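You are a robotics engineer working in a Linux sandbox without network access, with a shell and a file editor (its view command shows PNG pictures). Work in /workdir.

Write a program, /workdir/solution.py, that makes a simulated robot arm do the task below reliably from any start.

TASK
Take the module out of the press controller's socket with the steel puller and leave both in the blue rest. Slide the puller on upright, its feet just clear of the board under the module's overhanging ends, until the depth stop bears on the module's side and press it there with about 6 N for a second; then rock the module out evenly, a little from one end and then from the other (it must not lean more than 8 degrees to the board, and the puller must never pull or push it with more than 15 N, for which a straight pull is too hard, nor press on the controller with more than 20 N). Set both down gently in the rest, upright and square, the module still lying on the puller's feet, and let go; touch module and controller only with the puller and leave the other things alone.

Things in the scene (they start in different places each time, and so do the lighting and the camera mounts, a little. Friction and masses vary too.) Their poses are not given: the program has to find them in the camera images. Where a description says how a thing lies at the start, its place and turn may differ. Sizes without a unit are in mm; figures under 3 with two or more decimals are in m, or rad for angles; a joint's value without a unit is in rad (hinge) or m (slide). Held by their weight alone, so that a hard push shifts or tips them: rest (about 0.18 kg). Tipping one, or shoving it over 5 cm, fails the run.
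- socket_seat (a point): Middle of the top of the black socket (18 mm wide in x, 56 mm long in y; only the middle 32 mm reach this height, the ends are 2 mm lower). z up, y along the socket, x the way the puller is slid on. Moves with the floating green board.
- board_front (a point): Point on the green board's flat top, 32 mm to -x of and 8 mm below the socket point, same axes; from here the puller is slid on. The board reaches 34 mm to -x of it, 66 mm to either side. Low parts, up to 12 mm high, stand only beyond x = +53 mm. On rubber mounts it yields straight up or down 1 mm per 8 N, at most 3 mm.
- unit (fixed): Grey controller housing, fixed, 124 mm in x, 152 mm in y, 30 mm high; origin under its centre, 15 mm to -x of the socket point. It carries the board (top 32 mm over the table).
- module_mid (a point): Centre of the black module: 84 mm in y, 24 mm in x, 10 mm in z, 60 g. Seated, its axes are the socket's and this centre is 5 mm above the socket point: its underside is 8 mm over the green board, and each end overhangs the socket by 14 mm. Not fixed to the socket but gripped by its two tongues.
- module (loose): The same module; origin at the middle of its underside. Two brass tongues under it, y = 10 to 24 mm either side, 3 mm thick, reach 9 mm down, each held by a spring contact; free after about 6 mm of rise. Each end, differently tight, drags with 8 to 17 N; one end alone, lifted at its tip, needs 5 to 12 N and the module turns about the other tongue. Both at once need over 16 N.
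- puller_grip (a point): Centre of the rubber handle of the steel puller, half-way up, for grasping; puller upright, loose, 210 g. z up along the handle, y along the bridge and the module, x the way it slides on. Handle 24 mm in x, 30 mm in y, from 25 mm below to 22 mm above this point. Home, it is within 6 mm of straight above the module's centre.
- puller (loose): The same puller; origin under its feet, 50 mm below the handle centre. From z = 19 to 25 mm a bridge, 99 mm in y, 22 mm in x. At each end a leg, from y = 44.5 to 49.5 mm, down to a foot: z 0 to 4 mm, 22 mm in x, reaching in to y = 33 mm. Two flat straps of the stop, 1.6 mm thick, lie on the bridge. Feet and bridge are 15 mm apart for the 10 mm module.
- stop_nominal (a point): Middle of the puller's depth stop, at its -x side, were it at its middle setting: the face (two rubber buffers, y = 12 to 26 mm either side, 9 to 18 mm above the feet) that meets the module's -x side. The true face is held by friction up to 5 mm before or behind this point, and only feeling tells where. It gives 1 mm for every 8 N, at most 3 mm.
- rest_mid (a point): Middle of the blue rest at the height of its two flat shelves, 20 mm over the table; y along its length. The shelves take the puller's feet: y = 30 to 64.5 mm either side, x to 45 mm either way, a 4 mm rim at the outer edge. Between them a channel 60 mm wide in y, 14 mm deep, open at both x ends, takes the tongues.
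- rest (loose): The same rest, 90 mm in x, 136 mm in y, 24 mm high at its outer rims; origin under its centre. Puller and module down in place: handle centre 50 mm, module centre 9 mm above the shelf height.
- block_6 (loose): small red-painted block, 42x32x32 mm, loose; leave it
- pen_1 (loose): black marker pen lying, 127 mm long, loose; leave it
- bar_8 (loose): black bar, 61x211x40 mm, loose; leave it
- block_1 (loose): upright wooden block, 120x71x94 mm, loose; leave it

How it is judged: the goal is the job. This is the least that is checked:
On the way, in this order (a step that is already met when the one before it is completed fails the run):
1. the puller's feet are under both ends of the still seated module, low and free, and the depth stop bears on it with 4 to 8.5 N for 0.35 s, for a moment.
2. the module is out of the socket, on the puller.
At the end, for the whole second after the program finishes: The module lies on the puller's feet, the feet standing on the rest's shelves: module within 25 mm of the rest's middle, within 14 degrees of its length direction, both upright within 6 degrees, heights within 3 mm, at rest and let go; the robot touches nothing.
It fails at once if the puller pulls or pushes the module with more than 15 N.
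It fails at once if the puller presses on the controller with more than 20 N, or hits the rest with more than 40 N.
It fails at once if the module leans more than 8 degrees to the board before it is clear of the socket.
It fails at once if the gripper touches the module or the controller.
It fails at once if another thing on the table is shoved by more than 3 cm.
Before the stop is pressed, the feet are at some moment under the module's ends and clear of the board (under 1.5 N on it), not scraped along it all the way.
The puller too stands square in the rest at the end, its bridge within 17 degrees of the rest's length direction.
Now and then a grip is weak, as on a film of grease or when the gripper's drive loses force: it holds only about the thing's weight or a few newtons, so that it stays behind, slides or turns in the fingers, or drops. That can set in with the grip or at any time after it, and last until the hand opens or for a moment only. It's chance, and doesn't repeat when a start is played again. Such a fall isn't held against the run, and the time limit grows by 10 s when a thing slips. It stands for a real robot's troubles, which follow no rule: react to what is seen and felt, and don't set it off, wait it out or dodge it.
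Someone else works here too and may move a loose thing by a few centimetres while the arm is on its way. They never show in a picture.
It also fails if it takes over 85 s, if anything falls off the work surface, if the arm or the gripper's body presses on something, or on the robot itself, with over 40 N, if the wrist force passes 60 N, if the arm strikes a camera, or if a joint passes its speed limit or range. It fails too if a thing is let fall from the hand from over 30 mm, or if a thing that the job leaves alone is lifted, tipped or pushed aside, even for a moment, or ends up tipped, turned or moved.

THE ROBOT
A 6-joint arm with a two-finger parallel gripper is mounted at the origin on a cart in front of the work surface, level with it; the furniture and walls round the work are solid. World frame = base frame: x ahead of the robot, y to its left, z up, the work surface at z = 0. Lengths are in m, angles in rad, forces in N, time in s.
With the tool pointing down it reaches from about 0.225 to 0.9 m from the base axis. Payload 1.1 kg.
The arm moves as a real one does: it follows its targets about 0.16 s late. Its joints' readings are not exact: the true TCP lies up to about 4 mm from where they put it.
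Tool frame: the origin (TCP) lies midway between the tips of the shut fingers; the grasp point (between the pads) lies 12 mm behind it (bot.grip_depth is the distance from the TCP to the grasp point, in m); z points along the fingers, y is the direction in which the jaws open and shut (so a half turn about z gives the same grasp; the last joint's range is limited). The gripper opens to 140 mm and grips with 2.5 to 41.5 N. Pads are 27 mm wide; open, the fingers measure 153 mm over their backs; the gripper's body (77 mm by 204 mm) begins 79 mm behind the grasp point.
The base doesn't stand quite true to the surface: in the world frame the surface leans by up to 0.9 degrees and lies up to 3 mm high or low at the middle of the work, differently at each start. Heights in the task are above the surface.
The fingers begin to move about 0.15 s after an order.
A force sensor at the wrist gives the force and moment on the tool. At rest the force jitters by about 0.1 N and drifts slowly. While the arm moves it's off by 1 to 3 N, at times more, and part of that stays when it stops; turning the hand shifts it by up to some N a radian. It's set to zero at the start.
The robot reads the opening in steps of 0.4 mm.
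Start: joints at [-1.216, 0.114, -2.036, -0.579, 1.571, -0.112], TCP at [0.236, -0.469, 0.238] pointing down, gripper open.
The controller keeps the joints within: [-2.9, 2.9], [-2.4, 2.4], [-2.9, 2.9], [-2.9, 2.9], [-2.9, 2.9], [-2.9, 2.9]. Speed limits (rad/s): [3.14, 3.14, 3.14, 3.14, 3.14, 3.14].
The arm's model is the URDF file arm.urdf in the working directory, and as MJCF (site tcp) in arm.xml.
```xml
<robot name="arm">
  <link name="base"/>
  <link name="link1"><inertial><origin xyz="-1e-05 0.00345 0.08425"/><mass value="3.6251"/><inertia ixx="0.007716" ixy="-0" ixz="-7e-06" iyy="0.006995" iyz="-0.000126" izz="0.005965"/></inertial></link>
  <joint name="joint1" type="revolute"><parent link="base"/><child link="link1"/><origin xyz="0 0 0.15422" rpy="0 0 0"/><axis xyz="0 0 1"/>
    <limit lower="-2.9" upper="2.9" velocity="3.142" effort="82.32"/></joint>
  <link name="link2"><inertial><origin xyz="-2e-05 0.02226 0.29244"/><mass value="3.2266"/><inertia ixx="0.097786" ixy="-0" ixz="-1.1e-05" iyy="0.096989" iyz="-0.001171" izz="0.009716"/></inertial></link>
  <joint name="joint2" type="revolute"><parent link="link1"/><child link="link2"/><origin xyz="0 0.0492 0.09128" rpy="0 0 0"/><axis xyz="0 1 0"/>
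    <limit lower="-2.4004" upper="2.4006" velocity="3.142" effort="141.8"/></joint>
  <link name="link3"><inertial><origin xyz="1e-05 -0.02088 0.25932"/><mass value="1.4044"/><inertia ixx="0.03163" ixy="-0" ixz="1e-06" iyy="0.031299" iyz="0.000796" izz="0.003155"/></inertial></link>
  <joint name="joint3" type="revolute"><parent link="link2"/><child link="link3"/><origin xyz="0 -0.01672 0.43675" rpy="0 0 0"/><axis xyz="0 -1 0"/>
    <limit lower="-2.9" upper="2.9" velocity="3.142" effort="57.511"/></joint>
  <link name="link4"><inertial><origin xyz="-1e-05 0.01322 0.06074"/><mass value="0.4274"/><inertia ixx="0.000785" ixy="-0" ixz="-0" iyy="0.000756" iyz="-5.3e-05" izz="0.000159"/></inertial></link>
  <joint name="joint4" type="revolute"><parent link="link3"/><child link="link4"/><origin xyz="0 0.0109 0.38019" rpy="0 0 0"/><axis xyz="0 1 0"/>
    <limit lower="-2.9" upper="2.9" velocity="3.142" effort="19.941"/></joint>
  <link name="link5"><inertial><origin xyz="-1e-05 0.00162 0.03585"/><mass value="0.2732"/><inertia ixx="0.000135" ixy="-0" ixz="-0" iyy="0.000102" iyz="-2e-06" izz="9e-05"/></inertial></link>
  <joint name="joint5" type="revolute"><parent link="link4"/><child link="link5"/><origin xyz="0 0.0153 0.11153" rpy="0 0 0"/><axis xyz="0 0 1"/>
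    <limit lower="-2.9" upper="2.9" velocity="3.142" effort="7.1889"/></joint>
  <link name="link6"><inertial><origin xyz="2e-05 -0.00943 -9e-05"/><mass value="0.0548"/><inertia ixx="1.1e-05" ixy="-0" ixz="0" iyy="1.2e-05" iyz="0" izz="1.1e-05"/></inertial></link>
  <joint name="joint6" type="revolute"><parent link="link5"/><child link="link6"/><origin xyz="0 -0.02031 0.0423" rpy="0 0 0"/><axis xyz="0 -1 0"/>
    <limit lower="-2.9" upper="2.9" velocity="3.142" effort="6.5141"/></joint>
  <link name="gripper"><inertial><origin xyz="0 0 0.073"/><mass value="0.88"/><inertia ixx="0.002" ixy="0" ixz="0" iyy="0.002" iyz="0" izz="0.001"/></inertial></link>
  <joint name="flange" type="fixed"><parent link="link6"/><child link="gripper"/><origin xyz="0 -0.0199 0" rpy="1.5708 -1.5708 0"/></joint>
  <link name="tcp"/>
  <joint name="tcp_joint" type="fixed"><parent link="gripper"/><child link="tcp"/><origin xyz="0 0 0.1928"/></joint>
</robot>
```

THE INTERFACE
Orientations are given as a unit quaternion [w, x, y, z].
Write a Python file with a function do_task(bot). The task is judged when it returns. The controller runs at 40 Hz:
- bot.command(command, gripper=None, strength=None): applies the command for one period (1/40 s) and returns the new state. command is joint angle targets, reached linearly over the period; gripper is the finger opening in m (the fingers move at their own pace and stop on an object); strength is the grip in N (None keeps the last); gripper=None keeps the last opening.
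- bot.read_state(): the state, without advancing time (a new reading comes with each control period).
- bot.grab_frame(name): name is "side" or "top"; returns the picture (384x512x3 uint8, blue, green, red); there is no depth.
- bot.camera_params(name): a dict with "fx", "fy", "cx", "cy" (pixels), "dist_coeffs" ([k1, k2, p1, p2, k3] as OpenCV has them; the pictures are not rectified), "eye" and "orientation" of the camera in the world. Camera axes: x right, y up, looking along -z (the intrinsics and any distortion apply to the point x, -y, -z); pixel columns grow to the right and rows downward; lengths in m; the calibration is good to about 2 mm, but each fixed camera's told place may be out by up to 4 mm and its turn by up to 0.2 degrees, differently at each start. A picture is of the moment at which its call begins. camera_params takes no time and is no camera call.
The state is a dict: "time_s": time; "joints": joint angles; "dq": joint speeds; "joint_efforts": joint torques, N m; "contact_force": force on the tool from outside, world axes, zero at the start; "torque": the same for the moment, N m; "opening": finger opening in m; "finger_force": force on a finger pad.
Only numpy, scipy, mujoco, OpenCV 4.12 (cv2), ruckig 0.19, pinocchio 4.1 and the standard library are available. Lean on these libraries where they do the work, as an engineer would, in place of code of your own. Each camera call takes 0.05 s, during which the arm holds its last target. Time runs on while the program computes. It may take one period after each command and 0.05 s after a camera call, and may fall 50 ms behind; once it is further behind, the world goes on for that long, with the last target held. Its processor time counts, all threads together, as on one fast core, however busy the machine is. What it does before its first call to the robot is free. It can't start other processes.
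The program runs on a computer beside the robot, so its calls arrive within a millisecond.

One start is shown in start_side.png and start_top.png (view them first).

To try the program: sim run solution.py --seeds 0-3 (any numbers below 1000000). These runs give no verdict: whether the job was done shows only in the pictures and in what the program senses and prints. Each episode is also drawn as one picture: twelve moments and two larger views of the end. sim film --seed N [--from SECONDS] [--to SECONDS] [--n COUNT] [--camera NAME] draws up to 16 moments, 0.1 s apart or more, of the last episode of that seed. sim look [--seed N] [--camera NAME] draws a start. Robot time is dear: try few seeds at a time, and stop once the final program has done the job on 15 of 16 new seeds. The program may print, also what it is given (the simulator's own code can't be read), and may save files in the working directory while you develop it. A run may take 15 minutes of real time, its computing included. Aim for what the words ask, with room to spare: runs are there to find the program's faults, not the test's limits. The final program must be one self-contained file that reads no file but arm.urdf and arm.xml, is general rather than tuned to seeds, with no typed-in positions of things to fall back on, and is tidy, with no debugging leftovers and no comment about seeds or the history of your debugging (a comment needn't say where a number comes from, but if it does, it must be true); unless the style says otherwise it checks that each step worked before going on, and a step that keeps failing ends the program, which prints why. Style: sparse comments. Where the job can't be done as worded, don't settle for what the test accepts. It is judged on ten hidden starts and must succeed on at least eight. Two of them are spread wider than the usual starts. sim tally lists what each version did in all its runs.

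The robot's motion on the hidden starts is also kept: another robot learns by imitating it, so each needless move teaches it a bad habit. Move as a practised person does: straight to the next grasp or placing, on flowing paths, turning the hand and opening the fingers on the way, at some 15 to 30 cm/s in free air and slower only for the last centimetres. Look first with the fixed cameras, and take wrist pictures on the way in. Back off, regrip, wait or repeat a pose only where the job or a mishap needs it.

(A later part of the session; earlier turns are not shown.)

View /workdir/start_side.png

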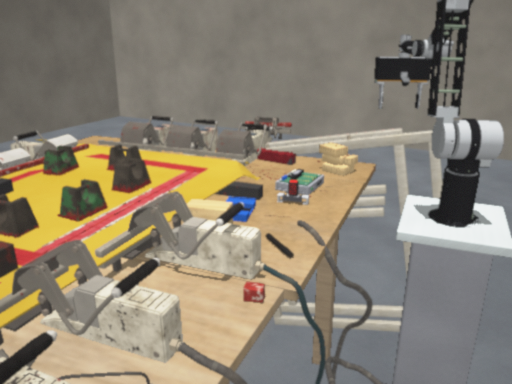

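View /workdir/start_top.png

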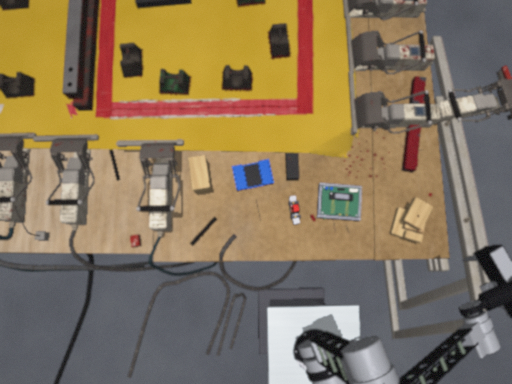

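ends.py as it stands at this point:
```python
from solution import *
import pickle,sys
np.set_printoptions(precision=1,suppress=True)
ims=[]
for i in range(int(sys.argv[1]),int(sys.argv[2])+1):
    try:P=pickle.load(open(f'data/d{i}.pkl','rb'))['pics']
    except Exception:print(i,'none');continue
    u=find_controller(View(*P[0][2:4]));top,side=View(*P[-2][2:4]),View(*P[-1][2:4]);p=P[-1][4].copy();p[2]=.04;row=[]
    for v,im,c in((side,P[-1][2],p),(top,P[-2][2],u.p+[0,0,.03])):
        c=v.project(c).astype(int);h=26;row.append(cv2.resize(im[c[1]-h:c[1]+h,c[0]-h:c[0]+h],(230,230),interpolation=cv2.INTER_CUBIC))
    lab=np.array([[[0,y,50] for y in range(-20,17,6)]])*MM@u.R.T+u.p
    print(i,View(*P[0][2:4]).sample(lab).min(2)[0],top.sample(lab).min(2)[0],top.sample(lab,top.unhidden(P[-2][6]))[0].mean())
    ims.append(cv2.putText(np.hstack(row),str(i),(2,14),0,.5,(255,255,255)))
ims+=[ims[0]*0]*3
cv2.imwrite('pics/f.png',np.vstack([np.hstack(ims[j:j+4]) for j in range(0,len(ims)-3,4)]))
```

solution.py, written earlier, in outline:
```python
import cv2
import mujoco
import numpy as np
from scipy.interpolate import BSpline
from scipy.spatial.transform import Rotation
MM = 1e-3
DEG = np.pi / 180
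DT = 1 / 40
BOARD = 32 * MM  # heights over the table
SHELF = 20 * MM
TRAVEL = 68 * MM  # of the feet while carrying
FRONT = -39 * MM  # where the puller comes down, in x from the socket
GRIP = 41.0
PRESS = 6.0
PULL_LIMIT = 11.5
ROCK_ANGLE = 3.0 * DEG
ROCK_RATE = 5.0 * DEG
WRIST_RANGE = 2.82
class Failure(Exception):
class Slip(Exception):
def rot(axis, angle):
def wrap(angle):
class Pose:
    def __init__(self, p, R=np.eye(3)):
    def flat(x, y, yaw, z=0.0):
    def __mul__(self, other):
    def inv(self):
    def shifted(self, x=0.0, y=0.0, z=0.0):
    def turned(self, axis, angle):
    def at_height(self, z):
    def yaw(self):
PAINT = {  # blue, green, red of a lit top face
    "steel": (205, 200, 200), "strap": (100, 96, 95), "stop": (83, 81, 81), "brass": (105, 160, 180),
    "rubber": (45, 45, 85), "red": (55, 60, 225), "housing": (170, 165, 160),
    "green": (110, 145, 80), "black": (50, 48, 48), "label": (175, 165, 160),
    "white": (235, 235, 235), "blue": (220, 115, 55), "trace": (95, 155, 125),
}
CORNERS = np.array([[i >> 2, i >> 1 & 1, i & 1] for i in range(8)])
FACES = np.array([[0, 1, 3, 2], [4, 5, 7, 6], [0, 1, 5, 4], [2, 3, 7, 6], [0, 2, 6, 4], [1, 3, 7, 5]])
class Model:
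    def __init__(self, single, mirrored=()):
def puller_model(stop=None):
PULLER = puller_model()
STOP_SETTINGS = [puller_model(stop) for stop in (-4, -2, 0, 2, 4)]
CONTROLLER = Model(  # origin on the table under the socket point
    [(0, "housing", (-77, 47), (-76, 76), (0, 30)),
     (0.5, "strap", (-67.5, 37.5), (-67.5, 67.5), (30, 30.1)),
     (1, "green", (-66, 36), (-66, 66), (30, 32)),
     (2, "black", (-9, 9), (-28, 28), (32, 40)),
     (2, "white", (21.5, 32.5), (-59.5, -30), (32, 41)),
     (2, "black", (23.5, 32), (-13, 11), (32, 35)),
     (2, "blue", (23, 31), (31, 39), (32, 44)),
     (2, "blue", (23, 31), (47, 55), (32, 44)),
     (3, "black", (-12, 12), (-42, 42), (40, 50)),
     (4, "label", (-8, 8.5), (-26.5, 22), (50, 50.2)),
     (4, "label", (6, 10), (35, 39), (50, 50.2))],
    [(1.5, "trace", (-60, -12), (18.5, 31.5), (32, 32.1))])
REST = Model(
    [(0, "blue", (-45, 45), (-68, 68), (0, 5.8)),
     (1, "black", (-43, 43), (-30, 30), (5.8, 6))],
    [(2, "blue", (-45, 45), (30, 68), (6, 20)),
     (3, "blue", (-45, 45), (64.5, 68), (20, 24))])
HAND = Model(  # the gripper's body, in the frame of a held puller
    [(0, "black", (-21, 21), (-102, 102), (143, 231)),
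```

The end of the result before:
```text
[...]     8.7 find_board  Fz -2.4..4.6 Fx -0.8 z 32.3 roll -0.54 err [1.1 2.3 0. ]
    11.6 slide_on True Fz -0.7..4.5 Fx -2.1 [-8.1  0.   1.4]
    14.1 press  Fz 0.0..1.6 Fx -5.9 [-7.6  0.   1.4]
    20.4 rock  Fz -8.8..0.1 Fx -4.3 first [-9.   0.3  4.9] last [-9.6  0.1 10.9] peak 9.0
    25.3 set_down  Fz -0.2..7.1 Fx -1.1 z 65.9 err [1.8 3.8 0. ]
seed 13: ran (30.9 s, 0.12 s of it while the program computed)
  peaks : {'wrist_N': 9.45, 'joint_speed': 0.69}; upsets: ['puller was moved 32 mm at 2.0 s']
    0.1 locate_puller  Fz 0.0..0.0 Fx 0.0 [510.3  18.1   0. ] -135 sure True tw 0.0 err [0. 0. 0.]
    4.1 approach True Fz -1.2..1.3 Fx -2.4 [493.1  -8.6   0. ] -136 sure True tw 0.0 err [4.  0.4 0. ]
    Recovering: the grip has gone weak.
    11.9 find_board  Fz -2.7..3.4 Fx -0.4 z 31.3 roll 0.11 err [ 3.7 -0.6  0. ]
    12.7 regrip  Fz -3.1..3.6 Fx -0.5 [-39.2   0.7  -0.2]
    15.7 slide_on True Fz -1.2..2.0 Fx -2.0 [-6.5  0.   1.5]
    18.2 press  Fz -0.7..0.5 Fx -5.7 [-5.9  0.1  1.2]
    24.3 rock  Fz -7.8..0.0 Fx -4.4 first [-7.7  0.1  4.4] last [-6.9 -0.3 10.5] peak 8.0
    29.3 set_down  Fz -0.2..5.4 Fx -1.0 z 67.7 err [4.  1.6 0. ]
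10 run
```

```bash
cd /workdir; python3 ends.py 4 13 >/dev/null; python3 plot.py d13 3 17; cp pics/plot.png pics/plot2.png; python3 plot.py d9 6 29
```

View /workdir/pics/f.png

View /workdir/pics/plot.png

View /workdir/pics/plot2.png

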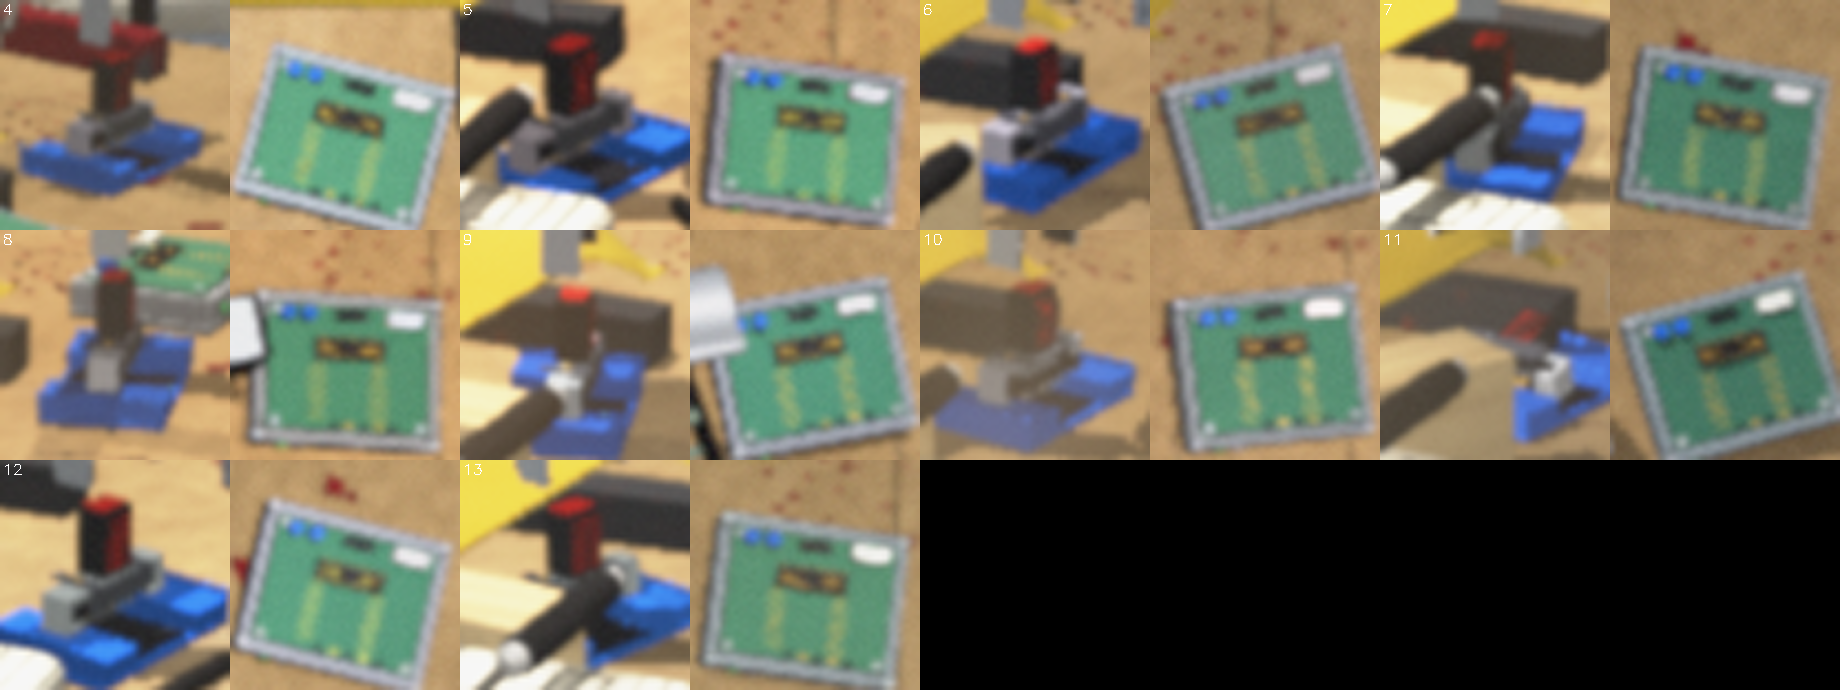

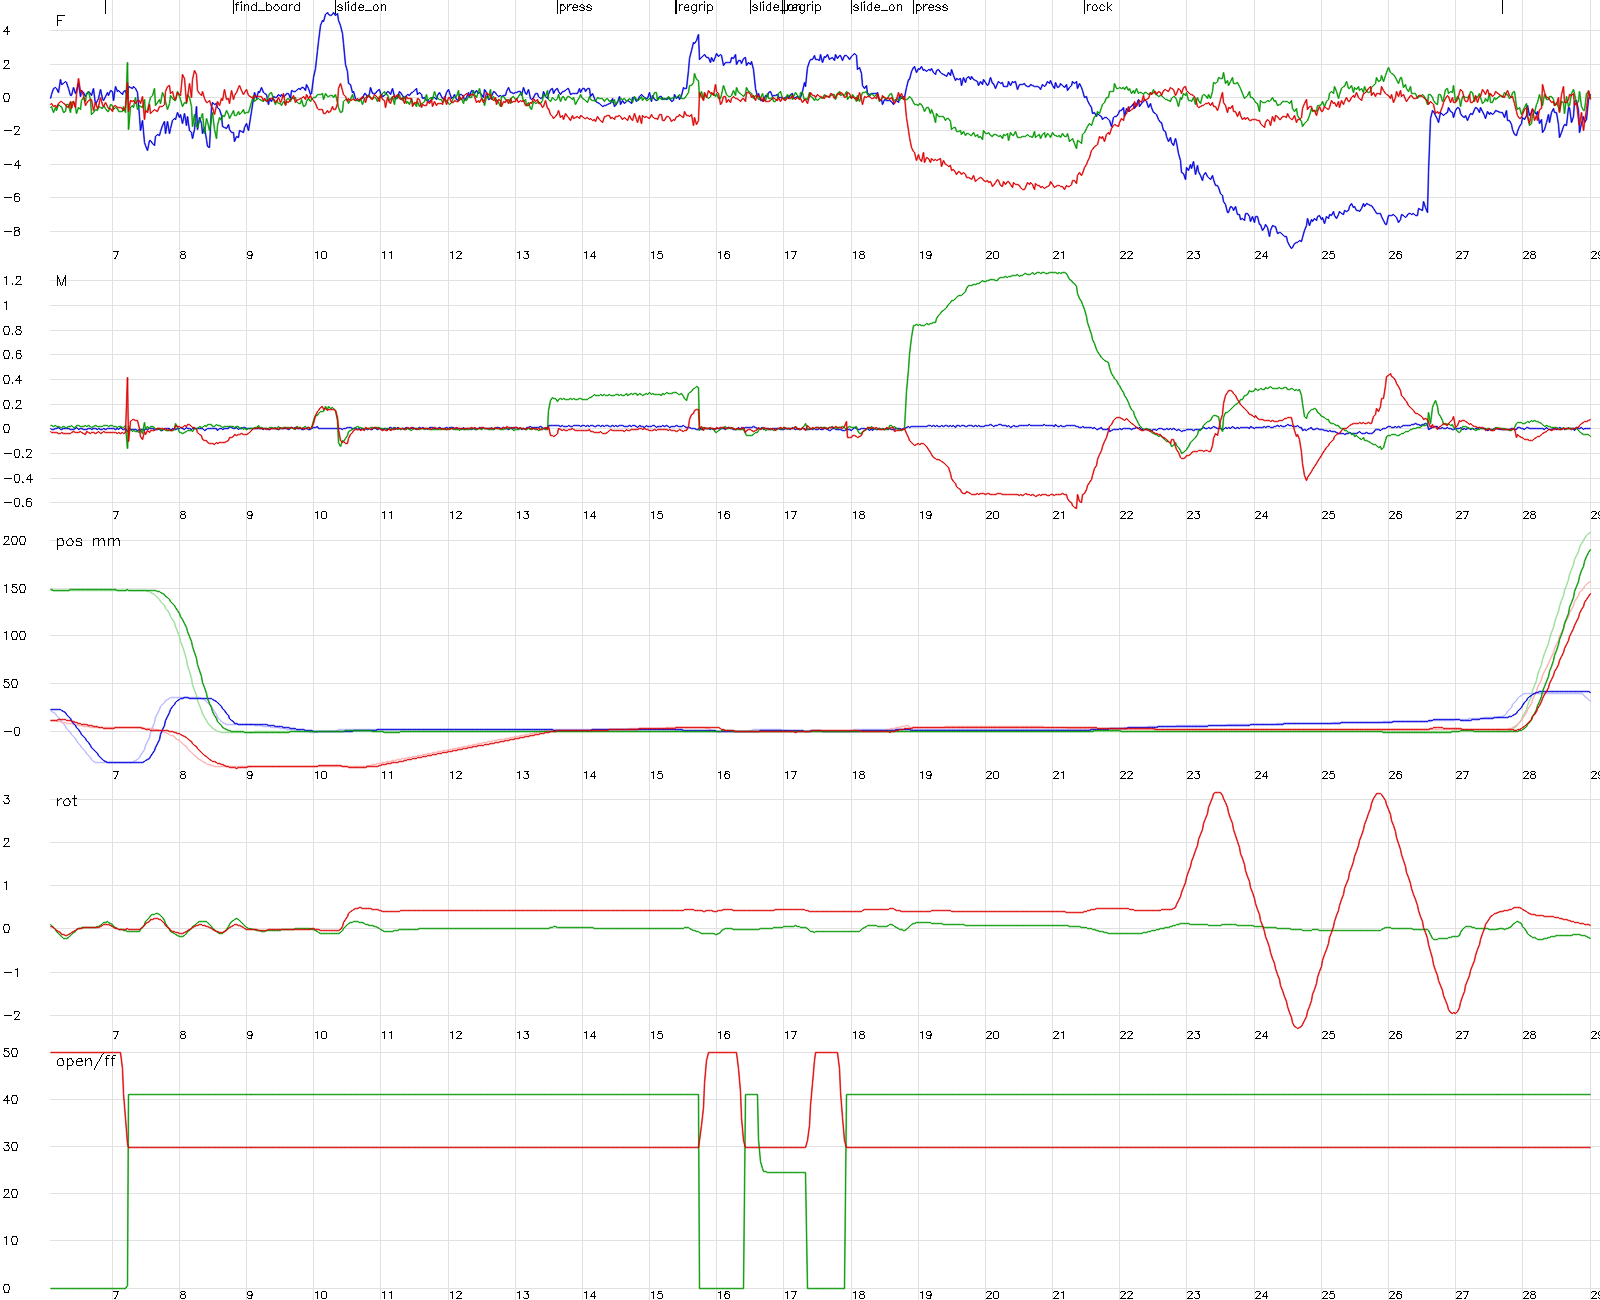

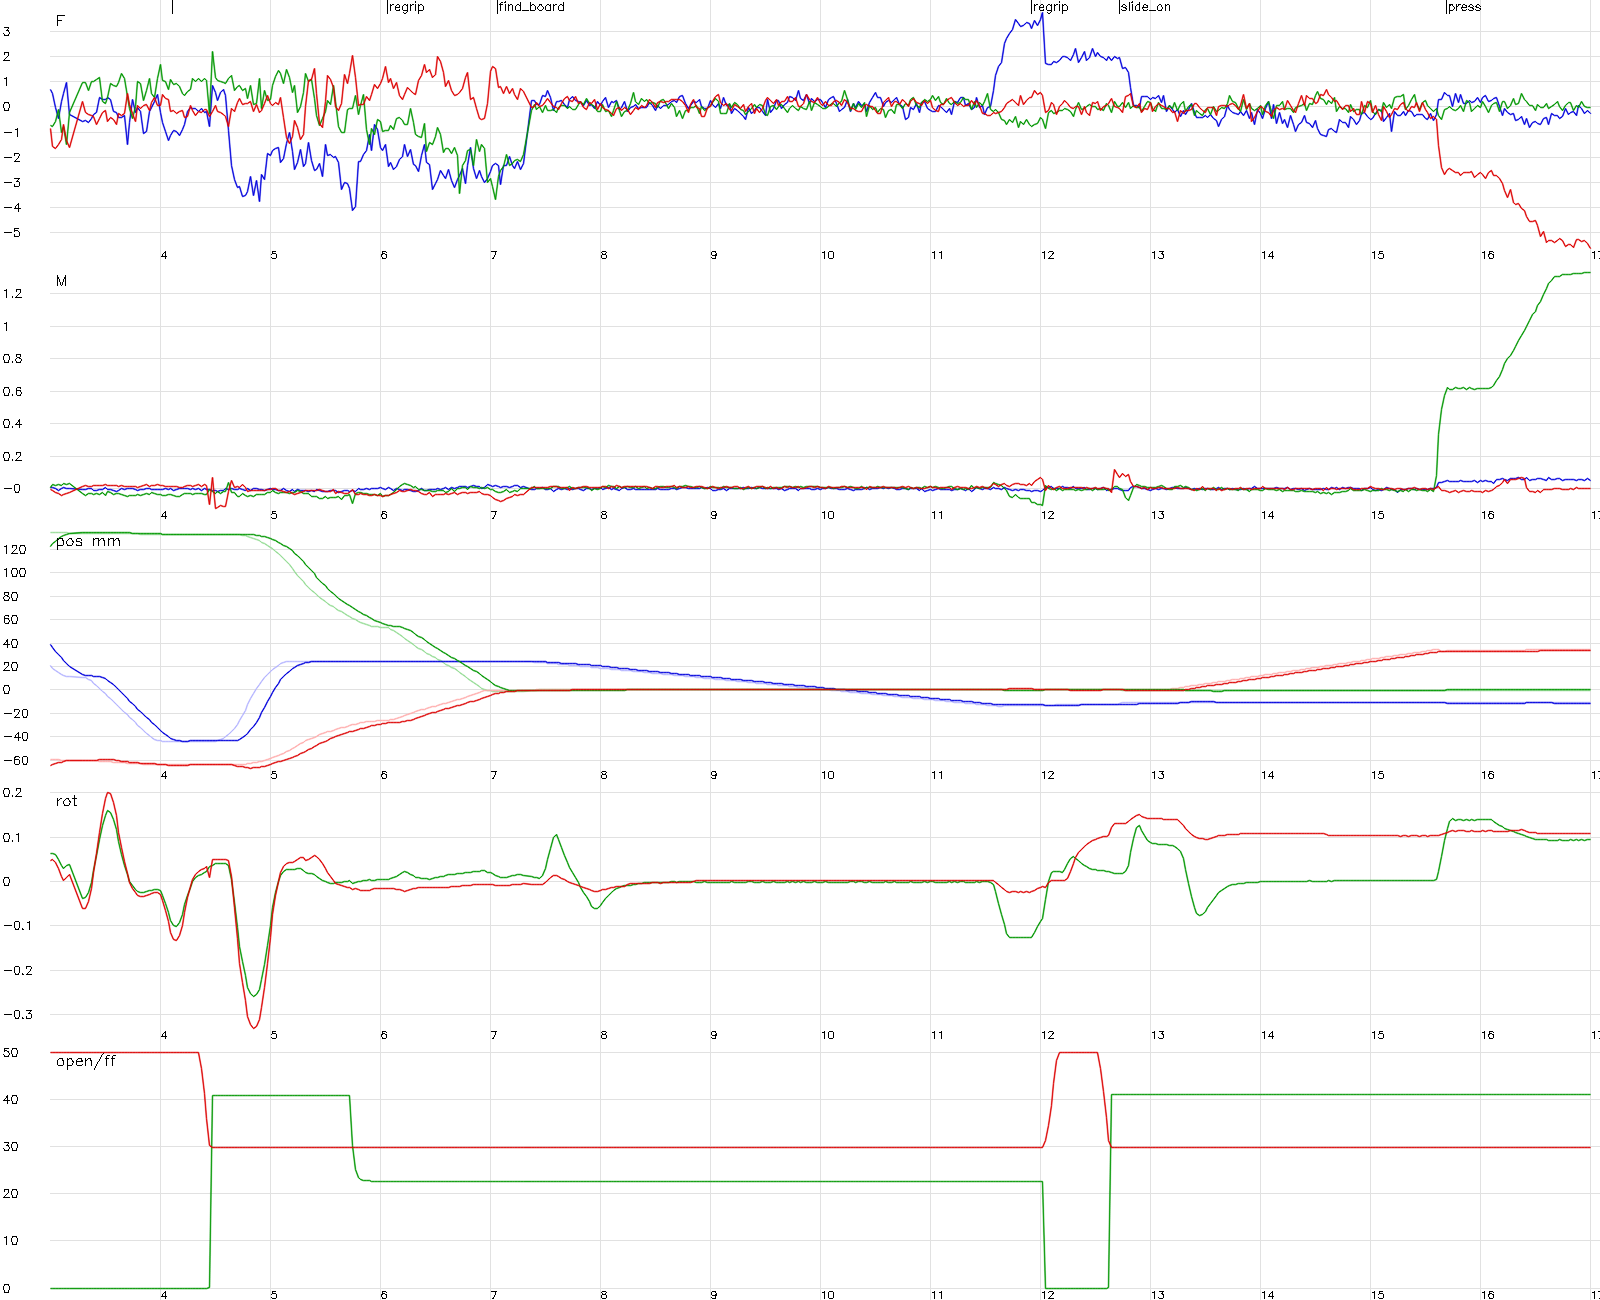

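```bash
cd /workdir; cat > t7.py <<'E'
from solution import *
import pickle,glob,time
np.set_printoptions(precision=1,suppress=True)
ims=[]
for i in sorted(int(f[6:-4]) for f in glob.glob('data/d*.pkl')):
    P=pickle.load(open(f'data/d{i}.pkl','rb'))['pics'];r0=find_rest(View(*P[0][2:4]));o=[]
    T=[p for p in P if p[0]=='' and p[1]=='top'][-2:]
    for p in T:
        v=View(*p[2:4]);t=time.time();r=find_rest(v,hidden=p[6]);o+=[(r.p-r0.p)[:2]*1e3,round(wrap(2*(r.yaw-r0.yaw))/2/DEG,1),round(time.time()-t,3)] if r else [None]
    print(i,*o)
    b,g,r=cv2.split(v.image);a=p[2].copy();a[(b > 1.3 * g) & (b > 1.5 * r) & (b > 60),2]=200;a[v.unhidden(p[6])==0,1]=200
    c=v.project(r0.p).astype(int);h=36;ims.append(cv2.resize(a[c[1]-h:c[1]+h,c[0]-h:c[0]+h],(288,288),interpolation=cv2.INTER_NEAREST))
ims+=[ims[0]*0]*4
cv2.imwrite('pics/f.png',np.vstack([np.hstack(ims[j:j+5]) for j in range(0,len(ims)-4,5)]))
E
python3 t7.py
```

View /workdir/pics/f.png

```text
0 [-0. -0.] -0.0 0.026 None
1 [-0.  0.] -0.0 0.028 [ 1.9 -1.5] 0.2 0.039
2 [ 0.1 -0. ] -0.0 0.025 None
3 [0. 0.] 0.0 0.026 None
4 [-0.  0.] -0.0 0.032 [ 2.3 -1.7] 0.3 0.038
5 [ 0.  -0.1] -0.1 0.029 None
6 [0. 0.] -0.0 0.025 None
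7 [ 0. -0.] -0.0 0.026 None
8 [ 0.  -0.1] 0.0 0.026 None
9 [0.  0.1] -0.0 0.03 None
10 [ 0. -0.] 0.0 0.027 None
11 [0.1 0. ] -0.0 0.023 [27.3 19.7] -87.6 0.039
12 [0. 0.] -0.0 0.029 None
13 [-0.  0.] 0.0 0.026 None
```

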